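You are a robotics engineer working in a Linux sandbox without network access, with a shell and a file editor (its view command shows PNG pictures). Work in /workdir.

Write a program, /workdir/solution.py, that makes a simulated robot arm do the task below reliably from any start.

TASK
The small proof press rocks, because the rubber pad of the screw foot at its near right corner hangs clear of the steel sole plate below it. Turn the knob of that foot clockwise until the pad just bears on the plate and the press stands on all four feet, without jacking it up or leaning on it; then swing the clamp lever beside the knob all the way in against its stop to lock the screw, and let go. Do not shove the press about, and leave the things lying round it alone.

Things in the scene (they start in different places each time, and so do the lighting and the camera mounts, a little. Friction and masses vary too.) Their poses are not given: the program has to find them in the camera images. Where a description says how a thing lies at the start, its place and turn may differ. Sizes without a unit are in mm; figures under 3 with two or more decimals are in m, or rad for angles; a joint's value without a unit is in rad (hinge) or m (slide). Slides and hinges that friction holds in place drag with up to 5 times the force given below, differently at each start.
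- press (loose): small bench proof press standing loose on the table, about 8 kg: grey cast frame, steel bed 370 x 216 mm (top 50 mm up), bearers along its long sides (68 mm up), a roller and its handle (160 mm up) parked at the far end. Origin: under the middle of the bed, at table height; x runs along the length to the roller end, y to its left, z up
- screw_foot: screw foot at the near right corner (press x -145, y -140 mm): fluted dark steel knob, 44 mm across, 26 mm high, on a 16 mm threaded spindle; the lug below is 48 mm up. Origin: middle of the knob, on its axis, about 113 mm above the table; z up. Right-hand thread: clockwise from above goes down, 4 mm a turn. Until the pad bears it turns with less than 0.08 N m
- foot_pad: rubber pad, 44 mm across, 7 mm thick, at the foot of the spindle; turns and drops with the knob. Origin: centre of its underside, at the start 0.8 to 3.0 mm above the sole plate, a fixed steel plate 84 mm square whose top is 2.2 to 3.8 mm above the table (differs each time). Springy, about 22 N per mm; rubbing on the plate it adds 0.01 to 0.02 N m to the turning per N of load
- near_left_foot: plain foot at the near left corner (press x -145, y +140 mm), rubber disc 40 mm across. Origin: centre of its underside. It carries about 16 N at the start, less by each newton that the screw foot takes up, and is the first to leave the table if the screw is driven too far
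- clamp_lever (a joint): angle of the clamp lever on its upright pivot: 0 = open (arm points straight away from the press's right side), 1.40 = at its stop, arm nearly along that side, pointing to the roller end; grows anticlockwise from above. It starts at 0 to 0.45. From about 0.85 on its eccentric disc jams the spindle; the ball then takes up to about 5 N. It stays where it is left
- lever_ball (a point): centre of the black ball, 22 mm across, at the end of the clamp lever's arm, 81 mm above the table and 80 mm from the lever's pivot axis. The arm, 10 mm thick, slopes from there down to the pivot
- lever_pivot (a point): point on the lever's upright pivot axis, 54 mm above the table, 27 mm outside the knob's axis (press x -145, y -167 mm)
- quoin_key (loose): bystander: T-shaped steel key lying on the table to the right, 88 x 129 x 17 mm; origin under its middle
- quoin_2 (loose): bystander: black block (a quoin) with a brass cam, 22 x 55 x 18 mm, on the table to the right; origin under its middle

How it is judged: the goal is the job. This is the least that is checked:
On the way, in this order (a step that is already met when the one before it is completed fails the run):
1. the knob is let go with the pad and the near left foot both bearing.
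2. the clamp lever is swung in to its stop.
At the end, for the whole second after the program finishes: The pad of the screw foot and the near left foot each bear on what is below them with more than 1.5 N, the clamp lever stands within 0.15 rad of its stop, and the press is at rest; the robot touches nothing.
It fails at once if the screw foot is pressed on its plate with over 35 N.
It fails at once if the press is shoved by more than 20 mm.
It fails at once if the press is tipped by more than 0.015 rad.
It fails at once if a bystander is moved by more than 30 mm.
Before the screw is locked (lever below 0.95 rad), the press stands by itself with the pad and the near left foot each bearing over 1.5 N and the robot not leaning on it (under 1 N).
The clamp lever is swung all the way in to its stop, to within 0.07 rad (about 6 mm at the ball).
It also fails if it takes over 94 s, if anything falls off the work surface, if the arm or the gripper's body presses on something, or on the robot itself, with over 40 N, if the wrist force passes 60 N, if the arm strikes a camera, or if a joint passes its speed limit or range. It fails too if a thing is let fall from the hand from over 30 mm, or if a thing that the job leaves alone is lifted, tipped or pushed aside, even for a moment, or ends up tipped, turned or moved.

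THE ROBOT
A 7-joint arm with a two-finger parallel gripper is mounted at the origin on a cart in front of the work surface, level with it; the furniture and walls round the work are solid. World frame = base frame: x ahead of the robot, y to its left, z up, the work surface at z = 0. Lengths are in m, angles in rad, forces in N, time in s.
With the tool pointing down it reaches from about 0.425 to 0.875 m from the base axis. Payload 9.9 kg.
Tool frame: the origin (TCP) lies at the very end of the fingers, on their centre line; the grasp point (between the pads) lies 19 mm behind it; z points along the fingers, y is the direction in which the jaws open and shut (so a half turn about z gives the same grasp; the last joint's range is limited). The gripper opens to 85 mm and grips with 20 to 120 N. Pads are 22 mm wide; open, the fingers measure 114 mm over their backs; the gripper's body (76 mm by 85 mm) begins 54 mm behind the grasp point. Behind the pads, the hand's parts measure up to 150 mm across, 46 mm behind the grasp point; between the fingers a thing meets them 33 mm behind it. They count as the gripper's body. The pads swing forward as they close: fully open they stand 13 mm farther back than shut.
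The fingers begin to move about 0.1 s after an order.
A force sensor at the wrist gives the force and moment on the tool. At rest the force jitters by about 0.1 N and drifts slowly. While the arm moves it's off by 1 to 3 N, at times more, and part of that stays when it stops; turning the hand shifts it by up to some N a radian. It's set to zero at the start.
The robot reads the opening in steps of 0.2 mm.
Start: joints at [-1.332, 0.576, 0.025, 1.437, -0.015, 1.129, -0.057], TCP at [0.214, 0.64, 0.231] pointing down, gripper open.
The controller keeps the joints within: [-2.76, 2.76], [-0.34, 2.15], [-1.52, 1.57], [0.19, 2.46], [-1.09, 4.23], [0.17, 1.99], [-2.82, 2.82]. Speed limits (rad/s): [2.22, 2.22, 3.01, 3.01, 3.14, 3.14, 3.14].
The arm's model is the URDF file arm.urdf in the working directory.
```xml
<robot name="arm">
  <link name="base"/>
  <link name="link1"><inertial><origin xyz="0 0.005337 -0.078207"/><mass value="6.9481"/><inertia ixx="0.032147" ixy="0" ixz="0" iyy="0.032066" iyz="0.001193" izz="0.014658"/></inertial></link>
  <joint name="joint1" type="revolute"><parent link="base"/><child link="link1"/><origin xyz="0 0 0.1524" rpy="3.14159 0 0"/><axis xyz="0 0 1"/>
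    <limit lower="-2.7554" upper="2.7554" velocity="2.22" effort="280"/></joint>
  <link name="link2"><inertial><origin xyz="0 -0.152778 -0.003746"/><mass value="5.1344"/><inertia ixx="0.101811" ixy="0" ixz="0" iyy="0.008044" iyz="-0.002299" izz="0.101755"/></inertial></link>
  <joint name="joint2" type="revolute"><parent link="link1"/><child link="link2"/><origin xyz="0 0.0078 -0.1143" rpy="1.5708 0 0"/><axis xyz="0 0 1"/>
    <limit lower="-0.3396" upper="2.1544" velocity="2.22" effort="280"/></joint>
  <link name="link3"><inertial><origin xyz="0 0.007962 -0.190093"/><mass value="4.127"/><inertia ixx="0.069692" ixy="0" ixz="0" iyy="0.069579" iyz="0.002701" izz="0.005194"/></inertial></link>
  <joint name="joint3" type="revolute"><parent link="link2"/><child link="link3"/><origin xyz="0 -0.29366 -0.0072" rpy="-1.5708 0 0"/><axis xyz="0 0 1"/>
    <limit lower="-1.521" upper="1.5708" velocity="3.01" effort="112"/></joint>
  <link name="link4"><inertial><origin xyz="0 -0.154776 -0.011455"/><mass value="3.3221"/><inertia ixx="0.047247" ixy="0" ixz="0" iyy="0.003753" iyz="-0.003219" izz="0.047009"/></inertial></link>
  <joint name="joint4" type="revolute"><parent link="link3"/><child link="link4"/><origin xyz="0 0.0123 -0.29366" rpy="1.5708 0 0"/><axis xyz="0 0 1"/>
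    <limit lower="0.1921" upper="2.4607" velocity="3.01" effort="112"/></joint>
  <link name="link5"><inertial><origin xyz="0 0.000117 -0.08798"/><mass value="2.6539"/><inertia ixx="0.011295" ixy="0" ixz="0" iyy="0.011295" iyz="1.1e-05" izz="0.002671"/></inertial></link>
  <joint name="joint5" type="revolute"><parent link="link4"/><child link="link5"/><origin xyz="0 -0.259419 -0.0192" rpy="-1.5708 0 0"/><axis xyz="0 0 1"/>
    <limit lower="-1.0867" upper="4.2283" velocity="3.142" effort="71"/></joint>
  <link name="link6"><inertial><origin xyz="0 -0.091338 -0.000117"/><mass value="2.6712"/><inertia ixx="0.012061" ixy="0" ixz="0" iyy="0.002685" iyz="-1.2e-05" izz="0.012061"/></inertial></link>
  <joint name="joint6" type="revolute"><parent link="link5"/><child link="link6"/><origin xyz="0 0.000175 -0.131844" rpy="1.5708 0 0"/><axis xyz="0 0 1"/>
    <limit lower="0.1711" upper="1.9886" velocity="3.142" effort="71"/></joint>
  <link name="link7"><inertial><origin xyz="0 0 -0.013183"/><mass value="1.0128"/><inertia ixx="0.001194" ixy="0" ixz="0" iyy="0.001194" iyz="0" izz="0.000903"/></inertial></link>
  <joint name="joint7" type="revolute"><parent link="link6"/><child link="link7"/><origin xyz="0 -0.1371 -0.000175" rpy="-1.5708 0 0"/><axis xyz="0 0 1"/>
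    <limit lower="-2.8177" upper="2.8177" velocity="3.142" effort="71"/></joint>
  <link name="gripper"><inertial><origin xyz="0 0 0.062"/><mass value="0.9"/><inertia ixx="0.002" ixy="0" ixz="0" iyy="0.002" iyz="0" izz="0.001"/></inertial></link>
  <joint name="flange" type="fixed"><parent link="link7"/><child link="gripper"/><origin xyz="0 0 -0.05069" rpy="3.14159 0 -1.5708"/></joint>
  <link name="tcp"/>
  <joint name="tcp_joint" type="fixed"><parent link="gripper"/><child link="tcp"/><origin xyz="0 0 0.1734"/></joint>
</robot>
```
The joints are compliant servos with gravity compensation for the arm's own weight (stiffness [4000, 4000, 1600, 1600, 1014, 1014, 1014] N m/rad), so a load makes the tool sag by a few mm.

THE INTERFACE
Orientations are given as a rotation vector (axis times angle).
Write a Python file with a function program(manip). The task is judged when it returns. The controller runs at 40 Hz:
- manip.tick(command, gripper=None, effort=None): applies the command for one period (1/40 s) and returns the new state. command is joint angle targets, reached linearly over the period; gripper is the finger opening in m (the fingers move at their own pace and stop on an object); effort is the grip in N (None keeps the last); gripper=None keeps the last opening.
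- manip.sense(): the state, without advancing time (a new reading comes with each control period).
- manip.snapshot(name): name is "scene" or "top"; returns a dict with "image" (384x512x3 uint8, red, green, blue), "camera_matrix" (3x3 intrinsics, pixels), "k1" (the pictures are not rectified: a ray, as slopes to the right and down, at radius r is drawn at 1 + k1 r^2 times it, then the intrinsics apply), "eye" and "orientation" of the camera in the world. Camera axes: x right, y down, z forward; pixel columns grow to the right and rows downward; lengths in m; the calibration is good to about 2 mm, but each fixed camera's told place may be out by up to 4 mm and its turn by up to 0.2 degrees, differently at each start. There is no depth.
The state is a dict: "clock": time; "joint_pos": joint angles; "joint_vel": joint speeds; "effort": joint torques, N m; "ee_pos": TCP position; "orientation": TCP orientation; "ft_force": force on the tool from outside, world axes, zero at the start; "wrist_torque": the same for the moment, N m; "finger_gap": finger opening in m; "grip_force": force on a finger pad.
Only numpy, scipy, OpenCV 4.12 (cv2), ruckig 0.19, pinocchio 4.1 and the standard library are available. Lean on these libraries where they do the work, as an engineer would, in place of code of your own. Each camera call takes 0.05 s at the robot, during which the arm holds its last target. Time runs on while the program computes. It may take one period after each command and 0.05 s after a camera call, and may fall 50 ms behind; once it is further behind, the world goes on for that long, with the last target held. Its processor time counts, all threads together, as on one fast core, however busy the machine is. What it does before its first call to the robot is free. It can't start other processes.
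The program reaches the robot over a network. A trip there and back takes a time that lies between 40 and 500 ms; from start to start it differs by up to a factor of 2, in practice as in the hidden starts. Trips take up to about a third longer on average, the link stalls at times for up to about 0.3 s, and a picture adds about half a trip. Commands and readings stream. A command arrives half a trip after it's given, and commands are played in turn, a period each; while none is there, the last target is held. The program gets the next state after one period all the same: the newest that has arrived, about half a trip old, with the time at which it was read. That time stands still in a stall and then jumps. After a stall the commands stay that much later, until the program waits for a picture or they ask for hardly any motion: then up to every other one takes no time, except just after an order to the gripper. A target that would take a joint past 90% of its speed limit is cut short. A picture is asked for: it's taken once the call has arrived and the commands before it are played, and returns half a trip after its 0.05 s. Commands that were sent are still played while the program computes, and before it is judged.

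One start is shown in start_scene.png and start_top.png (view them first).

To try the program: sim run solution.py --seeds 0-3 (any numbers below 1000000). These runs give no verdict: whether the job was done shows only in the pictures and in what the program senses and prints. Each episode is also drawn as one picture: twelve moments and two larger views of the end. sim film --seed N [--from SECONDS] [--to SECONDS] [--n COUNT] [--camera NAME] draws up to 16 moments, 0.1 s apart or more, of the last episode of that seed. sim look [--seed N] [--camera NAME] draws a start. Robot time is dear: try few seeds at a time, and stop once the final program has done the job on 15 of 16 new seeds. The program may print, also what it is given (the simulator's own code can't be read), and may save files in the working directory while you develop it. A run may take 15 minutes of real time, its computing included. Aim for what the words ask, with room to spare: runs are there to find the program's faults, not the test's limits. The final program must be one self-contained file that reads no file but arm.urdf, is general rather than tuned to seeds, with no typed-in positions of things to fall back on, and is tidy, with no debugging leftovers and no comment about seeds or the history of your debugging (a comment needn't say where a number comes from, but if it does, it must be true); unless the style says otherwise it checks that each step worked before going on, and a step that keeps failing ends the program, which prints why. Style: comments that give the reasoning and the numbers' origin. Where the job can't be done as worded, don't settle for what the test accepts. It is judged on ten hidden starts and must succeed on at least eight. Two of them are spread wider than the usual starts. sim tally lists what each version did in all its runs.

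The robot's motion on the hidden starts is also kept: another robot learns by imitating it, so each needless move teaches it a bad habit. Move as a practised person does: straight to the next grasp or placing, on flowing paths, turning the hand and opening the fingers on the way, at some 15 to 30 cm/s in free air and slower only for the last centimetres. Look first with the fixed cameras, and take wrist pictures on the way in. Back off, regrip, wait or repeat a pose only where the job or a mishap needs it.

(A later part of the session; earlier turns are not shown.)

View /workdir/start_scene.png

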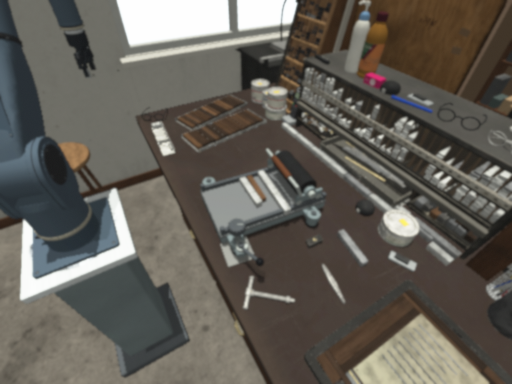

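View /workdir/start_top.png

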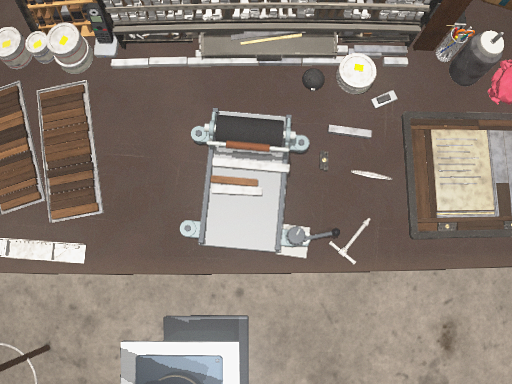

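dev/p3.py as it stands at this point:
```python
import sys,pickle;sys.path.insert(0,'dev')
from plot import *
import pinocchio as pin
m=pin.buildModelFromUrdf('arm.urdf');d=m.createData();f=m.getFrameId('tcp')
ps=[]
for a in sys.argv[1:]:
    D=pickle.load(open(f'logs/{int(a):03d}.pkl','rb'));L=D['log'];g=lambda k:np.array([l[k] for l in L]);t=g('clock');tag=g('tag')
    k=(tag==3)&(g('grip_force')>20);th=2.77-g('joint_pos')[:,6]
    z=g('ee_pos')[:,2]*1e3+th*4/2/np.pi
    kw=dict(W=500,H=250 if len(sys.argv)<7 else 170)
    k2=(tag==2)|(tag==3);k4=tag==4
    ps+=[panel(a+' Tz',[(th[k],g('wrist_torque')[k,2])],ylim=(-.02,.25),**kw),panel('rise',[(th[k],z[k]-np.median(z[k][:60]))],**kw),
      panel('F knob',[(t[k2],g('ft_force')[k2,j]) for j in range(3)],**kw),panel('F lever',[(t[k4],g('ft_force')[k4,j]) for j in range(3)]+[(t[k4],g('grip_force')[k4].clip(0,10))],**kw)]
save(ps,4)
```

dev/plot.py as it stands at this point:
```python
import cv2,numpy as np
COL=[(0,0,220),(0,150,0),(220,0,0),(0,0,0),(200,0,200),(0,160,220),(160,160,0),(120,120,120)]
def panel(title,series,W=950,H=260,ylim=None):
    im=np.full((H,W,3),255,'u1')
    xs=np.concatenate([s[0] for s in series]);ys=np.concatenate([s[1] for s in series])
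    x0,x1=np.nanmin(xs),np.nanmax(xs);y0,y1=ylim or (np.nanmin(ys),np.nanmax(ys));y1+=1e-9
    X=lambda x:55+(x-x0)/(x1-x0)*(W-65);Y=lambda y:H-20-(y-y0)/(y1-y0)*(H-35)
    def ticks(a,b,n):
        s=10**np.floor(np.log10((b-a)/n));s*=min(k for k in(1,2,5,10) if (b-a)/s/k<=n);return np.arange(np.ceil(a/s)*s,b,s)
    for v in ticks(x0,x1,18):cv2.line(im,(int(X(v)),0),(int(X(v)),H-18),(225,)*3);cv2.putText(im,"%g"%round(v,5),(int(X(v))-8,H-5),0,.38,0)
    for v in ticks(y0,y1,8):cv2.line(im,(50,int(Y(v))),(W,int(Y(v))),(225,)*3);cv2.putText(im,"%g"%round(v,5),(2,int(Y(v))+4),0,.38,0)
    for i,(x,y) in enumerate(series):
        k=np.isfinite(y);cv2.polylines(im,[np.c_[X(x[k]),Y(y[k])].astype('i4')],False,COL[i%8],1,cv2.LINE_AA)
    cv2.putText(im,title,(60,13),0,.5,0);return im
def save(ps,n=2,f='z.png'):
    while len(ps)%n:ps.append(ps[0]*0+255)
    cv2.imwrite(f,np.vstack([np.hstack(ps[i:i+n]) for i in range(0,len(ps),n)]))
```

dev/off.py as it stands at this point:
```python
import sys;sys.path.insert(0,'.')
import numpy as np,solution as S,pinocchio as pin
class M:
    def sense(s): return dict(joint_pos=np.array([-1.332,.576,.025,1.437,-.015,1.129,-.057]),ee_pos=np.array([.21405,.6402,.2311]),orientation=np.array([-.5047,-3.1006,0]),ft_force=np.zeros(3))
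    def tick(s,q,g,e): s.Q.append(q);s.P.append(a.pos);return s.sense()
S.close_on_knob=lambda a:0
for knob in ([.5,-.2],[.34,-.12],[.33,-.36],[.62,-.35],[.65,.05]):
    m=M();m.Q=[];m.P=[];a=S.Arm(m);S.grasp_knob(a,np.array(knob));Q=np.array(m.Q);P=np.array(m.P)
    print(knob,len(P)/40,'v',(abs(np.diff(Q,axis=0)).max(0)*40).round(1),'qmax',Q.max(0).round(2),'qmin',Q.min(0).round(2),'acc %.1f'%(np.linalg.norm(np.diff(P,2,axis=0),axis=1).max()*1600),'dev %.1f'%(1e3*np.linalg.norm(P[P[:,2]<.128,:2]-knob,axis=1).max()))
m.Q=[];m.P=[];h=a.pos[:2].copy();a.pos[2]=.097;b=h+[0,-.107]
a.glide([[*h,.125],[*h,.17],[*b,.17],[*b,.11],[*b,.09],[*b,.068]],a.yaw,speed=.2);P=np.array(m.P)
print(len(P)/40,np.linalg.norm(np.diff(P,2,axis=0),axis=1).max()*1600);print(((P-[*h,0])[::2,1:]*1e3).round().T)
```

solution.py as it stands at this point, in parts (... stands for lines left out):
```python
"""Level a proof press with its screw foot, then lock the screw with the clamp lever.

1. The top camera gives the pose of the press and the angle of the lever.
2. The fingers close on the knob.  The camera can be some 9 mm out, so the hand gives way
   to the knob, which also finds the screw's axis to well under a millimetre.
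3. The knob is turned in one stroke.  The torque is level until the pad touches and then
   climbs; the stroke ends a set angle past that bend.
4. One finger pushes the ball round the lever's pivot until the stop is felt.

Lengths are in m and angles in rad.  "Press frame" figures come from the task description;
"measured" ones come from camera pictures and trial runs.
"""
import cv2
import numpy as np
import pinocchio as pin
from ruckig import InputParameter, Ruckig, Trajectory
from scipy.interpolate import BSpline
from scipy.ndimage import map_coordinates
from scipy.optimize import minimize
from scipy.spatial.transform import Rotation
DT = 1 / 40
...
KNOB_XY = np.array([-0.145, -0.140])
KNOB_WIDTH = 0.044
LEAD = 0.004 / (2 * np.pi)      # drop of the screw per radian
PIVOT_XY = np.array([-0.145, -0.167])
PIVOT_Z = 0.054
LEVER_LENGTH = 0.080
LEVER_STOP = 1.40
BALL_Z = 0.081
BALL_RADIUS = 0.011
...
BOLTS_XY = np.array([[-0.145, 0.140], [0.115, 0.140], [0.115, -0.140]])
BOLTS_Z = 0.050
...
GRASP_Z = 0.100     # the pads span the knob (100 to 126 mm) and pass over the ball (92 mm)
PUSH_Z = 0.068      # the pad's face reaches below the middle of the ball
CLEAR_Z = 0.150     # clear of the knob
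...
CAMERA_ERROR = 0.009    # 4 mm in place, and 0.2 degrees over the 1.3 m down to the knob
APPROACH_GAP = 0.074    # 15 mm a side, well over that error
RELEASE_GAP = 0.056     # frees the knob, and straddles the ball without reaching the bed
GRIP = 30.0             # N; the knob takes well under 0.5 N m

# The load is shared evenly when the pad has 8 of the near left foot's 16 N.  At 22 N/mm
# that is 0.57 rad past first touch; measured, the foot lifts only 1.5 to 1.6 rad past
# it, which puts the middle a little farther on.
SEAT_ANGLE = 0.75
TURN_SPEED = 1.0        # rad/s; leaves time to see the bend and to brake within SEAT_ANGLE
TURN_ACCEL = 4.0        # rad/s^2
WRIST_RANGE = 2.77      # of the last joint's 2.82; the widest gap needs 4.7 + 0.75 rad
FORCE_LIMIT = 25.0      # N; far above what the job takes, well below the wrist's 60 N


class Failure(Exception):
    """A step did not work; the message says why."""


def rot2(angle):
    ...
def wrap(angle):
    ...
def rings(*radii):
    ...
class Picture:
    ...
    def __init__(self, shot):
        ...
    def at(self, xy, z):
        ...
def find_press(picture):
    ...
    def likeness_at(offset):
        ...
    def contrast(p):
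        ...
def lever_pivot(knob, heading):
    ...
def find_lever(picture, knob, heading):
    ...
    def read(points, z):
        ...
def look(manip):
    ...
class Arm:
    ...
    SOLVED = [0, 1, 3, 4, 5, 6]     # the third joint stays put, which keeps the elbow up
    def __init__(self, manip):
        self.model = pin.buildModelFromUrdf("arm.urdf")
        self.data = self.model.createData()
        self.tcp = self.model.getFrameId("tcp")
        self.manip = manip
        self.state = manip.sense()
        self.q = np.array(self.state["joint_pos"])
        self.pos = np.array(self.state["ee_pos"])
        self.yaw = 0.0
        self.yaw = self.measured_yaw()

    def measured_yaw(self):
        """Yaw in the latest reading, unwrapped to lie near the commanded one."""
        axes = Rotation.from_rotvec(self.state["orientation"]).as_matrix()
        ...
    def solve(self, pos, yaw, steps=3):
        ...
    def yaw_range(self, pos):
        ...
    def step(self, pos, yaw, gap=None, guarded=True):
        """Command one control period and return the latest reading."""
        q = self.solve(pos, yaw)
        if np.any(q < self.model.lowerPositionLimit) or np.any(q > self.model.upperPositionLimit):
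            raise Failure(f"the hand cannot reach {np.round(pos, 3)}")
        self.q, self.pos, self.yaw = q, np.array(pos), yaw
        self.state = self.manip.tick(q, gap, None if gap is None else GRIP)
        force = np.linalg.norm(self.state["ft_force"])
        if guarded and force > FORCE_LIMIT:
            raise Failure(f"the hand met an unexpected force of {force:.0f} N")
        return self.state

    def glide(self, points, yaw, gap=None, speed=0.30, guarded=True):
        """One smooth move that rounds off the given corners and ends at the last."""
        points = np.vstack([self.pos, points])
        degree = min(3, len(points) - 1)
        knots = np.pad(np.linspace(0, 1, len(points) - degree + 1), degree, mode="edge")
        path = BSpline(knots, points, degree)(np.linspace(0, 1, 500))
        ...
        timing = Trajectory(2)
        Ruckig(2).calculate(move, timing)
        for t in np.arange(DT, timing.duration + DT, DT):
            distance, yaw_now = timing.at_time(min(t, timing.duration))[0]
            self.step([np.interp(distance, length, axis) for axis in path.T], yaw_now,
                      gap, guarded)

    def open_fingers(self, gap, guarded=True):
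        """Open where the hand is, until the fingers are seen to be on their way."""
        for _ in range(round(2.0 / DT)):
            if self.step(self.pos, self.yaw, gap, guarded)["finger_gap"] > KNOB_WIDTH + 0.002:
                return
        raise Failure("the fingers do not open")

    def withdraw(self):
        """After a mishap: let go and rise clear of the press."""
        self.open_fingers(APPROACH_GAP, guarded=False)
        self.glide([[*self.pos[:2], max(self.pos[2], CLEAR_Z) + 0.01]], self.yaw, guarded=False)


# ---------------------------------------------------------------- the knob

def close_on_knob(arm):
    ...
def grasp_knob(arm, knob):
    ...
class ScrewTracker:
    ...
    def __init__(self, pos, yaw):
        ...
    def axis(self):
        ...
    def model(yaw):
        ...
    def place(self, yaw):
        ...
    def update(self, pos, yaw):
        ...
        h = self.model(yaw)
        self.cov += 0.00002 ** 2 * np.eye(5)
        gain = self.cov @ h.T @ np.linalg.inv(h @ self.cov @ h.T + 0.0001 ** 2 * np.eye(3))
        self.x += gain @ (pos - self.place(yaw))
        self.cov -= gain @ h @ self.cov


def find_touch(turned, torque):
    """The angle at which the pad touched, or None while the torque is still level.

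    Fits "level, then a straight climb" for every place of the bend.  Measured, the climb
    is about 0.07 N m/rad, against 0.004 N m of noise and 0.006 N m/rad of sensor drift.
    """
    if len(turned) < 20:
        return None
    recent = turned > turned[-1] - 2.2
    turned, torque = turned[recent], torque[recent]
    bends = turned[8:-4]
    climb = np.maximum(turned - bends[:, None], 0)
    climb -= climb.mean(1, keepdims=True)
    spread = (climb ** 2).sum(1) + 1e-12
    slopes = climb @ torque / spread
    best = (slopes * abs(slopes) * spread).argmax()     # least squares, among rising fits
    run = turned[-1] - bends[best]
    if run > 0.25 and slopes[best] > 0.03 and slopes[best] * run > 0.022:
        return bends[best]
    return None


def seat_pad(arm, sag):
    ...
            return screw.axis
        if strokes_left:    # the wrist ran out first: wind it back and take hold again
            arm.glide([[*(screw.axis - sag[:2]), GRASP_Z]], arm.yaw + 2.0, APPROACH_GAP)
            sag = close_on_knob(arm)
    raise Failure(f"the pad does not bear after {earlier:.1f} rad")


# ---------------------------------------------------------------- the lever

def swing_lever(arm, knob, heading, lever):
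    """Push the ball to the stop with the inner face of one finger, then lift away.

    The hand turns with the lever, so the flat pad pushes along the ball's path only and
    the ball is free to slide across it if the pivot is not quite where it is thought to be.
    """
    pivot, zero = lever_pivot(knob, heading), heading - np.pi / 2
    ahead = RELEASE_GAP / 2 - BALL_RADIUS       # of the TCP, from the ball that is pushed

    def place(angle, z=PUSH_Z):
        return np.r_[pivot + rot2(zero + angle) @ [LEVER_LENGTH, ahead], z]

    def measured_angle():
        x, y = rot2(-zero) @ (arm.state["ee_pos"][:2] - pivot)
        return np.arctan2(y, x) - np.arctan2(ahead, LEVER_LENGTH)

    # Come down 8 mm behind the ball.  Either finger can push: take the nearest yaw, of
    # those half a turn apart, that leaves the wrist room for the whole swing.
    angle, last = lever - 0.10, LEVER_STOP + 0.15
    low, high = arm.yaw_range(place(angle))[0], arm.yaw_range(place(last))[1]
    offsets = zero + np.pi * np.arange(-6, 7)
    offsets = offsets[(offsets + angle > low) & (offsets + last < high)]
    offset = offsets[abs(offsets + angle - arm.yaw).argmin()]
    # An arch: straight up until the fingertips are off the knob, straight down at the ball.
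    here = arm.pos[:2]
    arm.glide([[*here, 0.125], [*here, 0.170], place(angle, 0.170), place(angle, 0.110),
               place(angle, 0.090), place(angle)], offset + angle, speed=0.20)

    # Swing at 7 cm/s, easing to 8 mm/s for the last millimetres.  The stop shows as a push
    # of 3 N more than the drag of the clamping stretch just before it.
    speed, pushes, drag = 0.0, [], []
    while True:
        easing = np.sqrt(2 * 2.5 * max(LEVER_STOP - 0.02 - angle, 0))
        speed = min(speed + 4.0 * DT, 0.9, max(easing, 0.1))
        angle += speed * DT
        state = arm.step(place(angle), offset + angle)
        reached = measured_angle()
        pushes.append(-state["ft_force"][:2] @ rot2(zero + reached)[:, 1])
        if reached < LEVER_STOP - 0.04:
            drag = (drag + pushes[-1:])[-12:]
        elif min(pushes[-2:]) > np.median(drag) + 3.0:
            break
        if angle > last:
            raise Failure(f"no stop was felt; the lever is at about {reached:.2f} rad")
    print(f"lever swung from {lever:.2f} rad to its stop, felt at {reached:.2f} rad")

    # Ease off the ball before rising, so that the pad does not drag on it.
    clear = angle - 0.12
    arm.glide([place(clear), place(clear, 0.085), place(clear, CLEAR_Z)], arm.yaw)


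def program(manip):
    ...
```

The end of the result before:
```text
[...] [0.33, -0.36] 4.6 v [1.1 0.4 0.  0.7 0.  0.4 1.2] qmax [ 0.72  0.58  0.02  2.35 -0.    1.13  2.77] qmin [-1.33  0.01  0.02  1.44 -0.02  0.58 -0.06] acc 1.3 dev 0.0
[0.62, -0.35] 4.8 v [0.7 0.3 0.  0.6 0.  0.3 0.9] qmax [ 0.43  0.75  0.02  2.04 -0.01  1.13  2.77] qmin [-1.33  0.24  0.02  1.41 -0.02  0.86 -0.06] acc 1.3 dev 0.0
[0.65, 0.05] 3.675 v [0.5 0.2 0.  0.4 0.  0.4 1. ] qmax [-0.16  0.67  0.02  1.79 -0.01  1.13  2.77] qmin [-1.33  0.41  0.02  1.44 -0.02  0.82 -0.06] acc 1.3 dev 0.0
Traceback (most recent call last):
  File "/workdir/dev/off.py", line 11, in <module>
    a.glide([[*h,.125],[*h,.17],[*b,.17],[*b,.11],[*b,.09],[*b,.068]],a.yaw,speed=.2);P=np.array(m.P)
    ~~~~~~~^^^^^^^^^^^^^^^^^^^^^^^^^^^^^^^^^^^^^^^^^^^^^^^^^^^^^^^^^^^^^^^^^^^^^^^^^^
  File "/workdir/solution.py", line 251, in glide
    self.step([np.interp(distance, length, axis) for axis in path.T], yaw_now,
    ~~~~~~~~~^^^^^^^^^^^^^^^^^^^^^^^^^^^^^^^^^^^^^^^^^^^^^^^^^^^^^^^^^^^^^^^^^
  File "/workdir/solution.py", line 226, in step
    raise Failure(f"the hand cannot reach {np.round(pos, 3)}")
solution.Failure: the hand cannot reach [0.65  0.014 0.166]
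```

```bash
cd /workdir; sed -i 's/^m.Q=\[\];m.P=\[\];h=/a.glide([a.pos+[0,0,1e-4]],a.yaw-2);m.Q=[];m.P=[];h=/' dev/off.py
sed -i 's/(offsets + angle > low) & (offsets + last < high)/(offsets + angle > low + 0.1) \& (offsets + last < high)/' solution.py
python3 dev/off.py | tail -8
cat solution.py dev/wrap.py > dev/t.py; sim run dev/t.py --seeds 2-5; python3 dev/p3.py 3 4 5 6
```

View /workdir/z.png

```text
[[  -0.   -0.   -0.   -0.   -0.   -0.   -0.   -1.   -2.   -5.  -10.  -17.
   -26.  -36.  -46.  -56.  -66.  -76.  -85.  -94. -100. -104. -106. -107.
  -107. -107. -107. -107. -107. -107. -107. -107. -107. -107. -107. -107.
  -107. -107.]
 [  97.   97.   98.  101.  104.  110.  116.  124.  134.  143.  152.  158.
   163.  166.  167.  167.  167.  165.  162.  157.  150.  141.  132.  123.
   115.  108.  101.   95.   89.   85.   80.   77.   74.   71.   70.   69.
    68.   68.]]
seed 2: ran (18.29 s)
  peaks (forces smoothed over 0.04 s; joint_speed as a share of its limit): {'wrist_N': 8.82, 'joint_speed': 0.34}
  printed:
    pad touched after 3.77 rad; turned 0.75 rad more
    lever swung from 0.27 rad to its stop, felt at 1.41 rad
    log 5 knob [ 0.496 -0.218] head 0.13 cam err [-3.7  1.8]
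seed 3: ran (17.13 s)
  peaks (forces smoothed over 0.04 s; joint_speed as a share of its limit): {'wrist_N': 10.21, 'joint_speed': 0.36}
  printed:
    pad touched after 2.65 rad; turned 0.77 rad more
    lever swung from 0.07 rad to its stop, felt at 1.41 rad
    log 4 knob [ 0.517 -0.174] head 0.11 cam err [1.7 3.1]
seed 4: ran (6.8 s)
  peaks (forces smoothed over 0.04 s; joint_speed as a share of its limit): {'wrist_N': 13.43, 'joint_speed': 0.28}
  printed:
    trying again: the hand met an unexpected force of 32 N
    stopped: the hand met an unexpected force of 28 N
    log 3 knob [ 0.469 -0.144] head -0.53 cam err None
seed 5: ran (18.13 s)
  peaks (forces smoothed over 0.04 s; joint_speed as a share of its limit): {'wrist_N': 9.07, 'joint_speed': 0.33}
  printed:
    pad touched after 3.61 rad; turned 0.77 rad more
    lever swung from 0.46 rad to its stop, felt at 1.41 rad
    log 6 knob [ 0.575 -0.192] head 0.12 cam err [2.2 0.9]
seed 2 drawn, picture: /workdir/pics/film_14_2.png
seed 3 drawn, picture: /workdir/pics/film_14_3.png
seed 4 drawn, picture: /workdir/pics/film_14_4.png
seed 5 drawn, picture: /workdir/pics/film_14_5.png
4 run
Traceback (most recent call last):
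  File "/workdir/dev/p3.py", line 12, in <module>
    ps+=[panel(a+' Tz',[(th[k],g('wrist_torque')[k,2])],ylim=(-.02,.25),**kw),panel('rise',[(th[k],z[k]-np.median(z[k][:60]))],**kw),
         ~~~~~^^^^^^^^^^^^^^^^^^^^^^^^^^^^^^^^^^^^^^^^^^^^^^^^^^^^^^^^^^^^^^^
  File "/workdir/dev/plot.py", line 6, in panel
    x0,x1=np.nanmin(xs),np.nanmax(xs);y0,y1=ylim or (np.nanmin(ys),np.nanmax(ys));y1+=1e-9
          ~~~~~~~~~^^^^
ValueError: zero-size array to reduction operation fmin which has no identity
```

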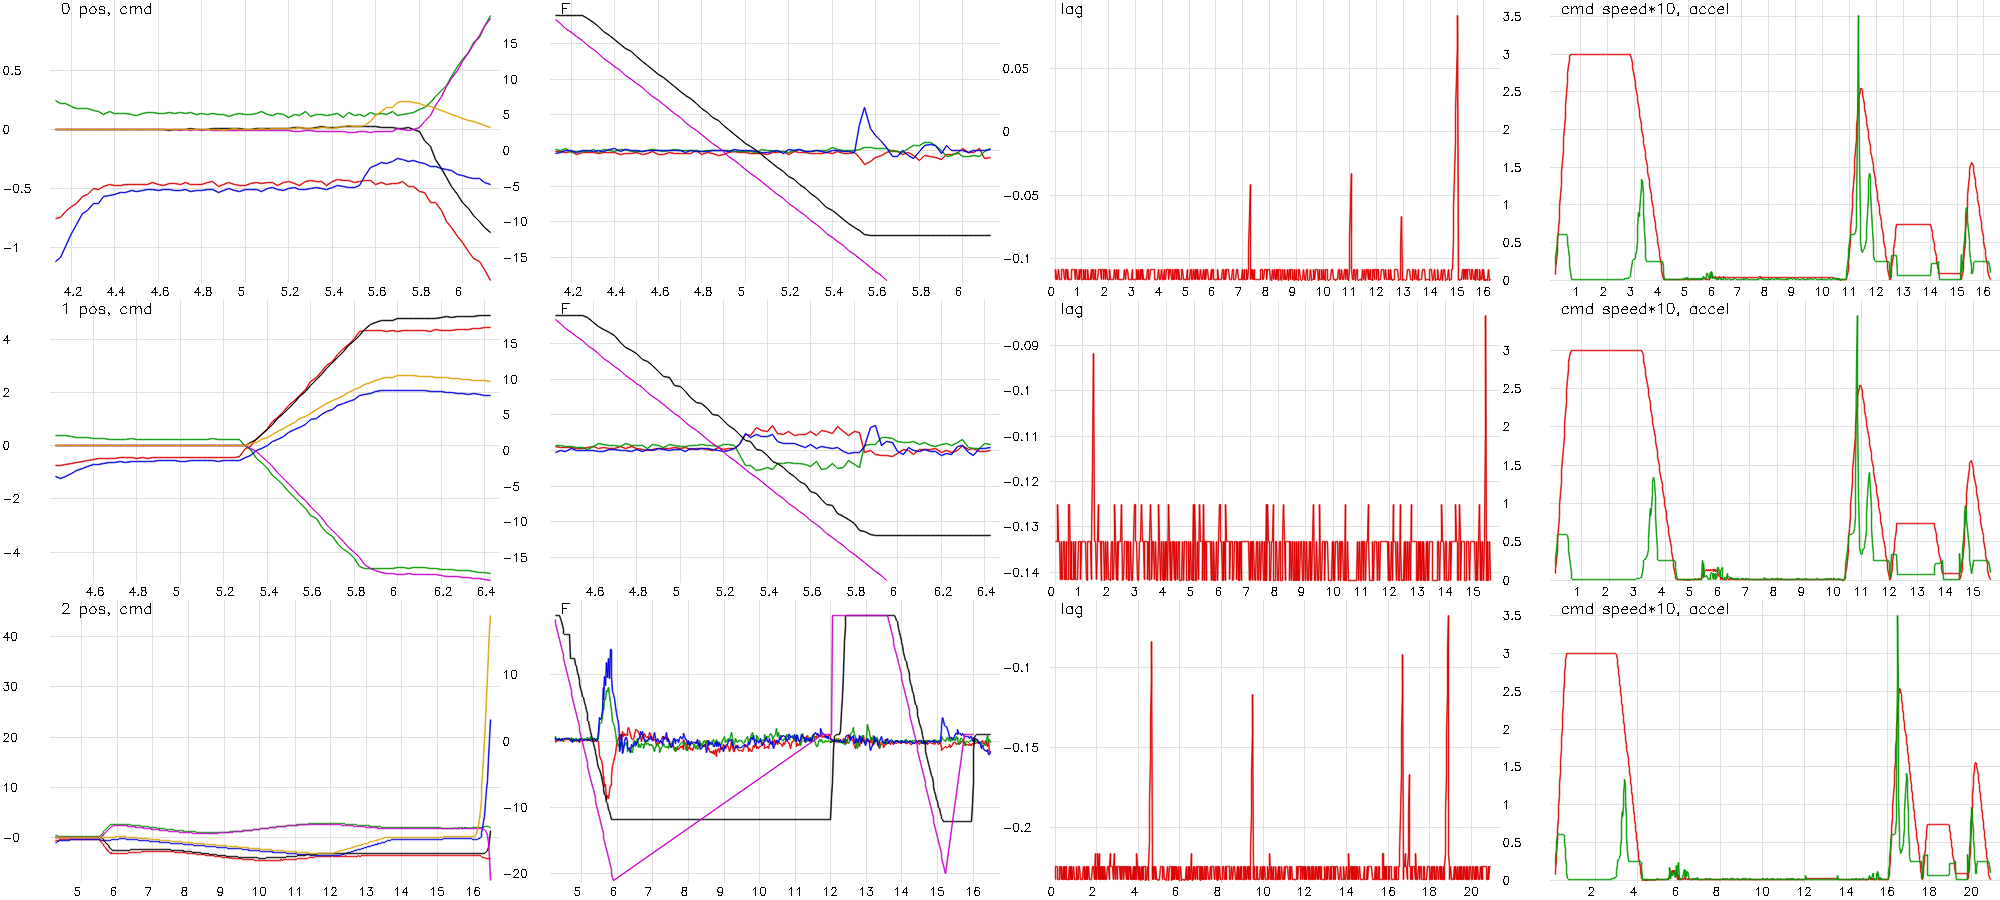

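```bash
cd /workdir; python3 - <<'E'
import pickle,numpy as np
np.set_printoptions(precision=3,suppress=True,linewidth=160)
L=pickle.load(open('logs/003.pkl','rb'))['log']
F=np.array([np.linalg.norm(l['ft_force']) for l in L])
for i in np.where(F>24)[0]:
    for l in L[max(0,i-5):i+4]: print('%.3f'%l['clock'],l['ee_pos'],l['ft_force'],l['joint_vel'][:2])
    print()
E
python3 dev/p3.py 4 5 6
```

View /workdir/z.png

```text
1.275 [0.283 0.427 0.223] [ 0.135  0.1   -0.078] [ 0.42  -0.259]
1.275 [0.283 0.427 0.223] [ 0.135  0.1   -0.078] [ 0.42  -0.259]
1.275 [0.283 0.427 0.223] [ 0.135  0.1   -0.078] [ 0.42  -0.259]
1.367 [0.29  0.405 0.223] [ 4.555 -1.807 -0.368] [-0.008  0.002]
1.400 [0.29  0.405 0.223] [ 1.5   13.035  1.558] [ 0.183 -0.046]
1.408 [0.29  0.405 0.223] [-6.557 30.853 -0.31 ] [ 0.314 -0.152]
1.450 [0.293 0.396 0.223] [-0.851  2.751 -1.201] [ 0.463 -0.246]
1.467 [0.294 0.392 0.223] [ 1.211  2.181 -1.192] [ 0.474 -0.248]
1.500 [0.298 0.381 0.222] [ 1.431  0.005 -2.469] [ 0.491 -0.241]

4.792 [0.23  0.588 0.228] [-0.283 -0.943  1.935] [ 0.227 -0.291]
4.808 [0.231 0.584 0.228] [0.107 0.77  1.441] [ 0.242 -0.303]
4.842 [0.234 0.575 0.227] [1.004 1.039 1.961] [ 0.261 -0.316]
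4.867 [0.236 0.568 0.227] [1.135 2.365 2.036] [ 0.276 -0.323]
4.892 [0.239 0.561 0.227] [0.831 1.496 0.638] [ 0.289 -0.329]
4.917 [0.241 0.555 0.227] [ 5.911 27.04   5.099] [ 0.244 -0.271]
4.942 [0.243 0.549 0.227] [1.439 3.753 1.126] [ 0.297 -0.313]
4.967 [0.245 0.542 0.227] [-2.446  0.097 -0.967] [ 0.308 -0.322]
4.992 [0.248 0.534 0.226] [-0.455 -0.964 -0.465] [ 0.317 -0.319]

4.892 [0.239 0.561 0.227] [0.831 1.496 0.638] [ 0.289 -0.329]
4.917 [0.241 0.555 0.227] [ 5.911 27.04   5.099] [ 0.244 -0.271]
4.942 [0.243 0.549 0.227] [1.439 3.753 1.126] [ 0.297 -0.313]
4.967 [0.245 0.542 0.227] [-2.446  0.097 -0.967] [ 0.308 -0.322]
4.992 [0.248 0.534 0.226] [-0.455 -0.964 -0.465] [ 0.317 -0.319]
5.017 [0.25  0.528 0.226] [  4.751 -34.049  -1.316] [ 0.092 -0.083]
5.042 [0.251 0.526 0.226] [ 0.236 -7.863 -2.703] [-0.     0.015]
5.058 [0.252 0.527 0.227] [3.718 0.134 0.27 ] [-0.019  0.029]
5.092 [0.251 0.528 0.227] [ 0.601  1.37  -0.421] [-0.026  0.024]
```

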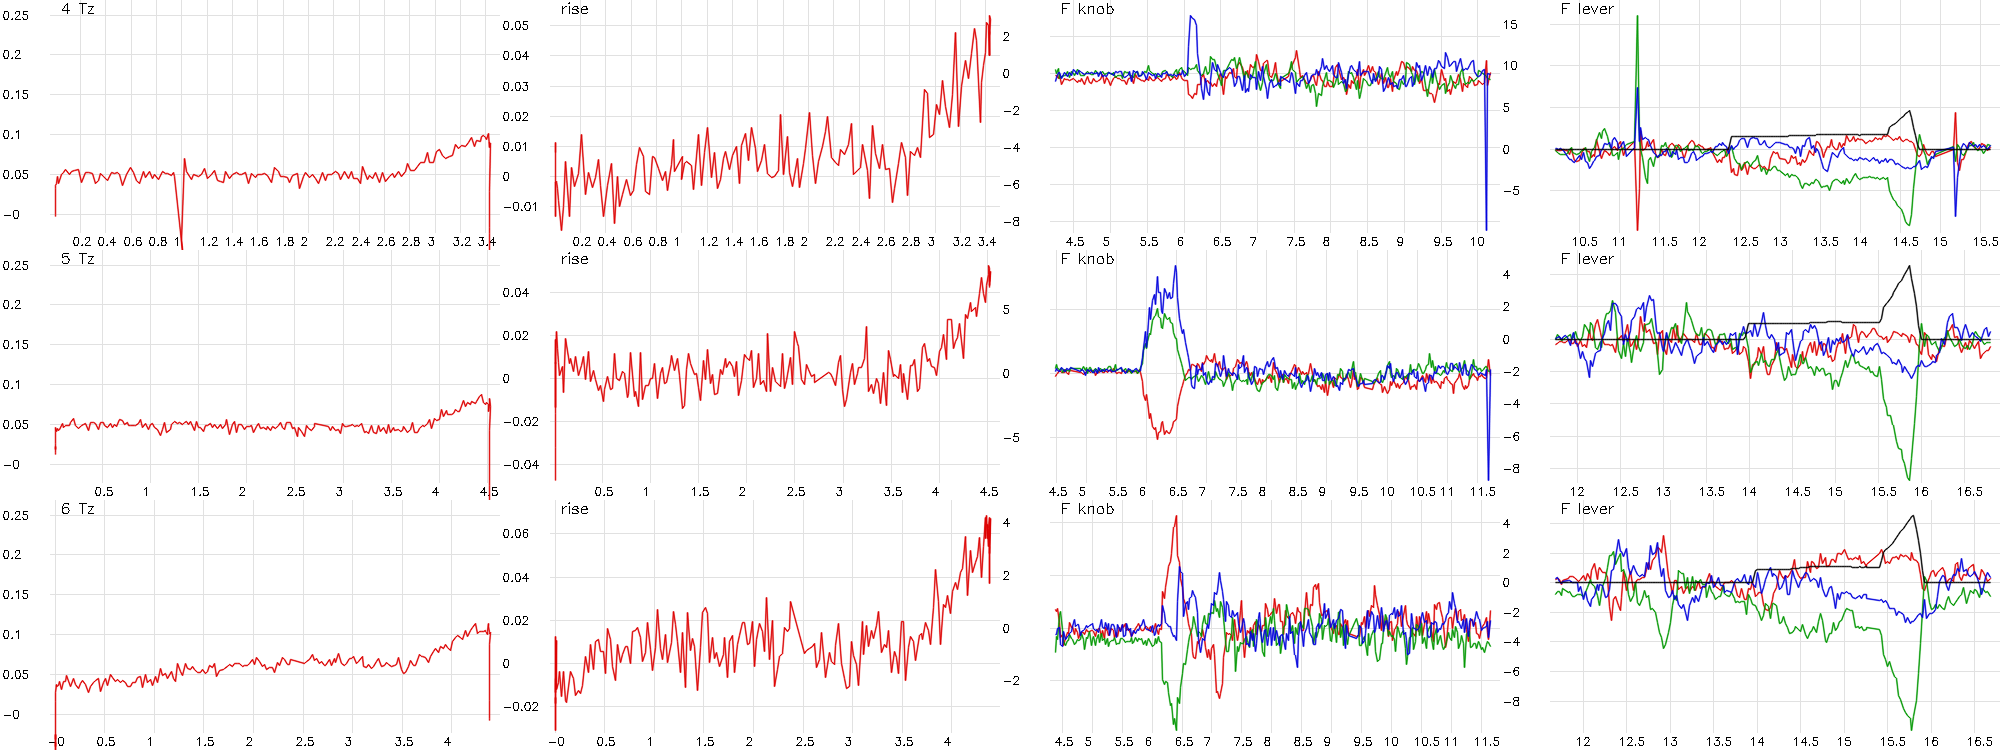

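```bash
cd /workdir; cat > dev/p5.py <<'E'
import sys,pickle;sys.path.insert(0,'dev')
from plot import *
from scipy.ndimage import median_filter as mf, uniform_filter1d as uf
ps=[]
for a in sys.argv[1:]:
    L=pickle.load(open(f'logs/{int(a):03d}.pkl','rb'))['log'];g=lambda k:np.array([l[k] for l in L]);tag=g('tag');th=2.77-g('joint_pos')[:,6];T=g('wrist_torque')[:,2]
    k=(tag==3)&(abs(g('joint_vel')[:,6]+1)<.15);k1=tag==1;k4=tag==4
    z=g('ee_pos')[:,2]*1e3+th*4/2/np.pi;E=-g('effort')[:,6]
    ps.append(panel(a+' turn, approach, lever, z',[(th[k],uf(T[k],5)),(th[k1],uf(T[k1],5)),(th[k4],uf(T[k4],5)),(th[k],uf(z[k]-np.median(z[k][:60]),5)+.1)],ylim=(-.05,.2),W=650,H=350))
save(ps,3)
E
python3 dev/p5.py 0 1 2 4 5 6
```

View /workdir/z.png

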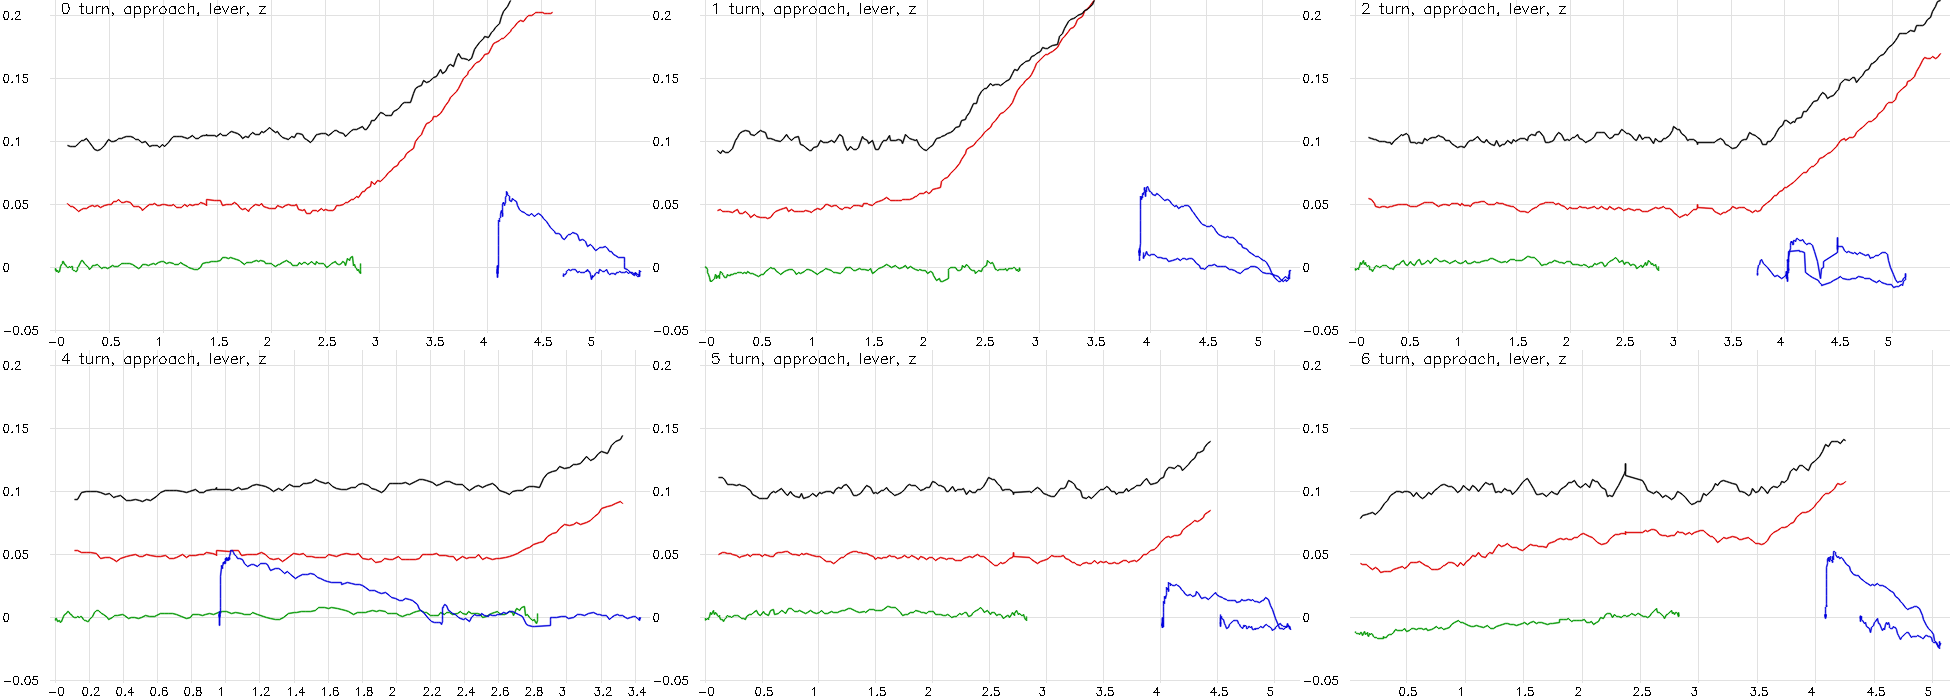

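```bash
cd /workdir; python3 - <<'E'
s=open('solution.py').read()
def rep(a,b):
    global s
    assert s.count(a)==1,a
    s=s.replace(a,b)
def between(a,b,new):
    global s
    i=s.index(a);j=s.index(b,i);s=s[:i]+new+s[j:]
rep('''3. The knob is turned in one stroke.  The torque is level until the pad touches and then
   climbs; the stroke ends a set angle past that bend.''','''3. The knob is turned in one stroke.  The torque and the height of the press's corner are
   level until the pad touches and then climb; the stroke ends a set angle past that bend.''')
rep('''TURN_SPEED = 1.0 ''','''TORQUE_CLIMB = 0.08     # N m/rad once the pad bears (measured)
CORNER_CLIMB = 65e-6    # m/rad by which the corner then rises on its rubber feet (measured)
TURN_SPEED = 1.0 ''')
rep("FORCE_LIMIT = 25.0      # N; far above","FORCE_LIMIT = 30.0      # N; far above")
rep('''        self.yaw = self.measured_yaw()

''','''        self.yaw = self.measured_yaw()
        self.fresh = True       # False while a stalled link repeats an old reading
        self.overloads = 0

''')
between('        self.state = self.manip.tick','    def glide','''        state = self.manip.tick(q, gap, None if gap is None else GRIP)
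        self.state, self.fresh = state, state["clock"] > self.state["clock"]
        # A stall of the link jerks the arm and spikes the force for a reading or two; only
        # a force that lasts is a collision.
        force = np.linalg.norm(state["ft_force"])
        if self.fresh:
            self.overloads = self.overloads + 1 if force > FORCE_LIMIT else 0
        if guarded and self.overloads >= 3:
            raise Failure(f"the hand met an unexpected force of {force:.0f} N")
        return state

''')
between('    def open_fingers','    def withdraw','''    def open_fingers(self, gap, guarded=True):
        """Open gently, as the pads swing upward and would otherwise pluck at the knob."""
        order = self.state["finger_gap"] - 0.001
        for _ in range(round(3.0 / DT)):
            order = min(order + 0.04 * DT, gap)
            state = self.step(self.pos, self.yaw, order, guarded)
            if order == gap and state["finger_gap"] > KNOB_WIDTH + 0.002:
                return
        raise Failure("the fingers do not open")

''')
between('def find_touch','# ---------------------------------------------------------------- the lever','''def find_touch(turned, torque, rise):
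    """The angle at which the pad touched, or None while it hangs free.

    Two signs are averaged, each scaled to climb by 1 per radian once the pad bears: the
    torque, which is the less noisy but drifts as the wrist turns, and the corner's rise,
    which comes from the joint angles and does not.  "Level, then a straight climb" is
    fitted to the latest readings for every place of the bend.
    """
    recent = turned > turned[-1] - 2.2
    turned, load = turned[recent], (torque / TORQUE_CLIMB + rise / CORNER_CLIMB)[recent] / 2
    if len(turned) < 20:
        return None
    bends = turned[8:-4]
    climb = np.maximum(turned - bends[:, None], 0)
    climb -= climb.mean(1, keepdims=True)
    spread = (climb ** 2).sum(1) + 1e-12
    slopes = climb @ (load - load.mean()) / spread
    best = (slopes * abs(slopes) * spread).argmax()     # least squares, among rising fits
    run = turned[-1] - bends[best]
    # Half the usual slope, kept up for long enough to stand clear of the noise.
    if run > 0.25 and slopes[best] > 0.5 and slopes[best] * run > 0.28:
        return bends[best]
    return None


def seat_pad(arm, sag):
    """Turn the knob clockwise until the pad bears; let go and return the screw's axis."""
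    readings = []                   # angle turned, torque, rise of the corner
    turned, risen = 0.0, 0.0        # in earlier strokes
    touch = None
    for strokes_left in (1, 0):
        first_yaw, first_z = arm.yaw, arm.state["ee_pos"][2]
        room = first_yaw - arm.yaw_range(arm.pos)[0]
        screw = ScrewTracker(arm.pos + sag, first_yaw)
        stroke, speed, end = 0.0, 0.0, room
        while speed > 0 or stroke < end:
            if touch is not None:
                end = min(room, touch + SEAT_ANGLE - turned)
            # Brake so as to stop at the end, but never harder than TURN_ACCEL.
            allowed = np.sqrt(2 * TURN_ACCEL * max(end - stroke - speed * DT / 2, 0))
            speed = np.clip(min(allowed, TURN_SPEED), max(speed - TURN_ACCEL * DT, 0),
                            speed + TURN_ACCEL * DT)
            stroke += speed * DT
            state = arm.step(screw.place(first_yaw - stroke) - sag, first_yaw - stroke)
            if not arm.fresh:
                continue
            if state["grip_force"] < 0.3 * GRIP:
                raise Failure("the knob slipped from the grip")
            yaw = arm.measured_yaw()
            screw.update(state["ee_pos"], yaw)
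            # Only steady turning counts: starts, stops and stalls of the link jolt the torque.
            if abs(state["joint_vel"][6] + TURN_SPEED) < 0.15 * TURN_SPEED:
                # The hand sinks with the thread, less whatever the press rises.
                rise = risen + state["ee_pos"][2] - first_z + LEAD * (first_yaw - yaw)
                readings.append((turned + first_yaw - yaw, state["wrist_torque"][2], rise))
                touch, end = find_touch(*np.transpose(readings)), room
        rises = np.array(readings)[:, 2]
        turned, risen = turned + stroke, rises[-6:].mean()

        # Measured, the corner has risen about 0.1 mm when the near left foot lifts.
        if risen - np.median(rises) > 0.00013:
            raise Failure("the press is being jacked up")
        arm.open_fingers(RELEASE_GAP)
        if touch is not None and turned - touch > SEAT_ANGLE - 0.2:
            print(f"pad touched after {touch:.2f} rad; turned {turned - touch:.2f} rad more")
            return screw.axis
        if strokes_left:    # the wrist ran out first: wind it back and take hold again
            arm.glide([[*(screw.axis - sag[:2]), GRASP_Z]], arm.yaw + 2.0, APPROACH_GAP)
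            sag = close_on_knob(arm)
    raise Failure(f"the pad does not bear after {turned:.1f} rad")


''')
rep('''        stroke, speed, end = 0.0, 0.0, room
        while speed > 0 or stroke < end:
            if touch is not None:
                end = min(room, touch + SEAT_ANGLE - turned)
''','''        stroke, speed = 0.0, 0.0
        while True:
            end = room if touch is None else min(room, touch + SEAT_ANGLE - turned)
            if stroke >= end and speed == 0:
                break
''')
rep("touch, end = find_touch(*np.transpose(readings)), room","touch = find_touch(*np.transpose(readings))")
open('solution.py','w').write(s)
E
cat > dev/det.py <<'E'
import sys,pickle;sys.path.insert(0,'.')
import numpy as np,solution as S
def fit(t,u):
    r=t>t[-1]-2.2;t,u=t[r],u[r];b=t[8:-4];c=np.maximum(t-b[:,None],0);c-=c.mean(1,keepdims=True);sp=(c**2).sum(1);s=c@(u-u.mean())/sp;i=(s*abs(s)*sp).argmax();return b[i],s[i],t[-1]-b[i]
for a in sys.argv[1:]:
    L=pickle.load(open(f'logs/{int(a):03d}.pkl','rb'))['log'];g=lambda k:np.array([l[k] for l in L]);th=2.77-g('joint_pos')[:,6]
    k=(g('tag')==3)&(abs(g('joint_vel')[:,6]+1)<.15)&(np.diff(g('clock'),prepend=0)>0)
    t,T,z=th[k],g('wrist_torque')[k,2],(g('ee_pos')[:,2]+th*S.LEAD)[k];u=(T/.08+z/65e-6)/2
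    R=[(t[n-1],S.find_touch(t[:n],T[:n],z[:n])) for n in range(20,len(t)+1)];D=[r for r in R if r[1] is not None]
    ref=[r for r in D if r[0]<r[1]+.7][-1][1];n=np.searchsorted(t,ref+.75)
    false=max(min(r/.25,s/.5,s*r/.28) for b,s,r in (fit(t[:m],u[:m]) for m in range(20,len(t)) if t[m]<ref))
    k3=np.where((g('tag')==3)&(g('grip_force')>20))[0];F=np.linalg.norm(g('ft_force'),axis=1)
    sel=(t>ref-1)&(t<ref-.05);top=(t>t[:n][-1]-.15)&(t<=t[:n][-1])
    print(a,'touch %.2f first seen +%.2f dropouts %d false score %.2f slope %.2f | T-only %.2f z-only %.2f | dT %.3f dz %.3f | F close %.1f turn %.1f release %.1f'%(ref,D[0][0]-ref,sum(r[1] is None and D[0][0]<r[0]<ref+.75 for r in R),false,fit(t[:n],u[:n])[1],fit(t[:n],T[:n])[0]-ref,fit(t[:n],z[:n])[0]-ref,T[top].mean()-T[sel].mean(),1e3*(z[top].mean()-z[sel].mean()),F[g('tag')==2].max(),F[k].max(),F[k3[-1]-2:k3[-1]+5].max()))
E
python3 dev/det.py 0 1 2 4 5 6
cat solution.py dev/wrap.py > dev/t.py; sim run dev/t.py --seeds 4,6,7,8 || sim run dev/t.py --seeds 6-8
```

```text
0 touch 2.74 first seen +0.30 dropouts 0 false score 0.53 slope 1.02 | T-only 0.00 z-only 0.03 | dT 0.063 dz 0.041 | F close 6.4 turn 2.7 release 1.1
1 touch 2.01 first seen +0.27 dropouts 0 false score 0.40 slope 1.27 | T-only -0.12 z-only 0.07 | dT 0.073 dz 0.047 | F close 5.0 turn 2.1 release 1.8
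2 touch 3.79 first seen +0.32 dropouts 0 false score 0.36 slope 0.90 | T-only -0.05 z-only 0.05 | dT 0.049 dz 0.037 | F close 17.3 turn 2.7 release 0.9
4 touch 2.74 first seen +0.30 dropouts 0 false score 0.53 slope 0.95 | T-only -0.08 z-only 0.04 | dT 0.041 dz 0.030 | F close 3.4 turn 1.9 release 8.5
5 touch 3.77 first seen +0.40 dropouts 0 false score 0.33 slope 0.76 | T-only 0.00 z-only 0.02 | dT 0.035 dz 0.034 | F close 10.4 turn 1.9 release 8.4
6 touch 3.61 first seen +0.32 dropouts 0 false score 0.64 slope 0.95 | T-only 0.00 z-only 0.00 | dT 0.040 dz 0.041 | F close 5.8 turn 3.4 release 1.0
seed 4: ran (16.24 s)
  peaks (forces smoothed over 0.04 s; joint_speed as a share of its limit): {'wrist_N': 13.43, 'joint_speed': 0.35}
  printed:
    pad touched after 1.62 rad; turned 0.78 rad more
    lever swung from 0.25 rad to its stop, felt at 1.42 rad
    log 7 knob [ 0.469 -0.143] head -0.53 cam err [ 6.1 -1. ]
seed 6: ran (17.06 s, 0.05 s of it while the program computed)
  peaks (forces smoothed over 0.04 s; joint_speed as a share of its limit): {'wrist_N': 11.48, 'joint_speed': 0.36}
  printed:
    pad touched after 2.28 rad; turned 0.75 rad more
    lever swung from 0.05 rad to its stop, felt at 1.41 rad
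    log 8 knob [ 0.439 -0.121] head -0.03 cam err [-0.4  1.9]
seed 7: ran (18.61 s)
  peaks (forces smoothed over 0.04 s; joint_speed as a share of its limit): {'wrist_N': 12.21, 'joint_speed': 0.56}
  printed:
    pad touched after 3.93 rad; turned 0.75 rad more
    lever swung from 0.21 rad to its stop, felt at 1.41 rad
    log 9 knob [ 0.461 -0.163] head -0.31 cam err [-1.4 -0.9]
seed 8: ran (18.32 s)
  peaks (forces smoothed over 0.04 s; joint_speed as a share of its limit): {'wrist_N': 11.1, 'joint_speed': 0.39}
  printed:
    pad touched after 3.52 rad; turned 0.77 rad more
    lever swung from 0.18 rad to its stop, felt at 1.41 rad
    log 10 knob [ 0.476 -0.199] head 0.02 cam err [1.3 1.5]
seed 4 drawn, picture: /workdir/pics/film_18_4.png
seed 6 drawn, picture: /workdir/pics/film_18_6.png
seed 7 drawn, picture: /workdir/pics/film_18_7.png
seed 8 drawn, picture: /workdir/pics/film_18_8.png
4 run
```

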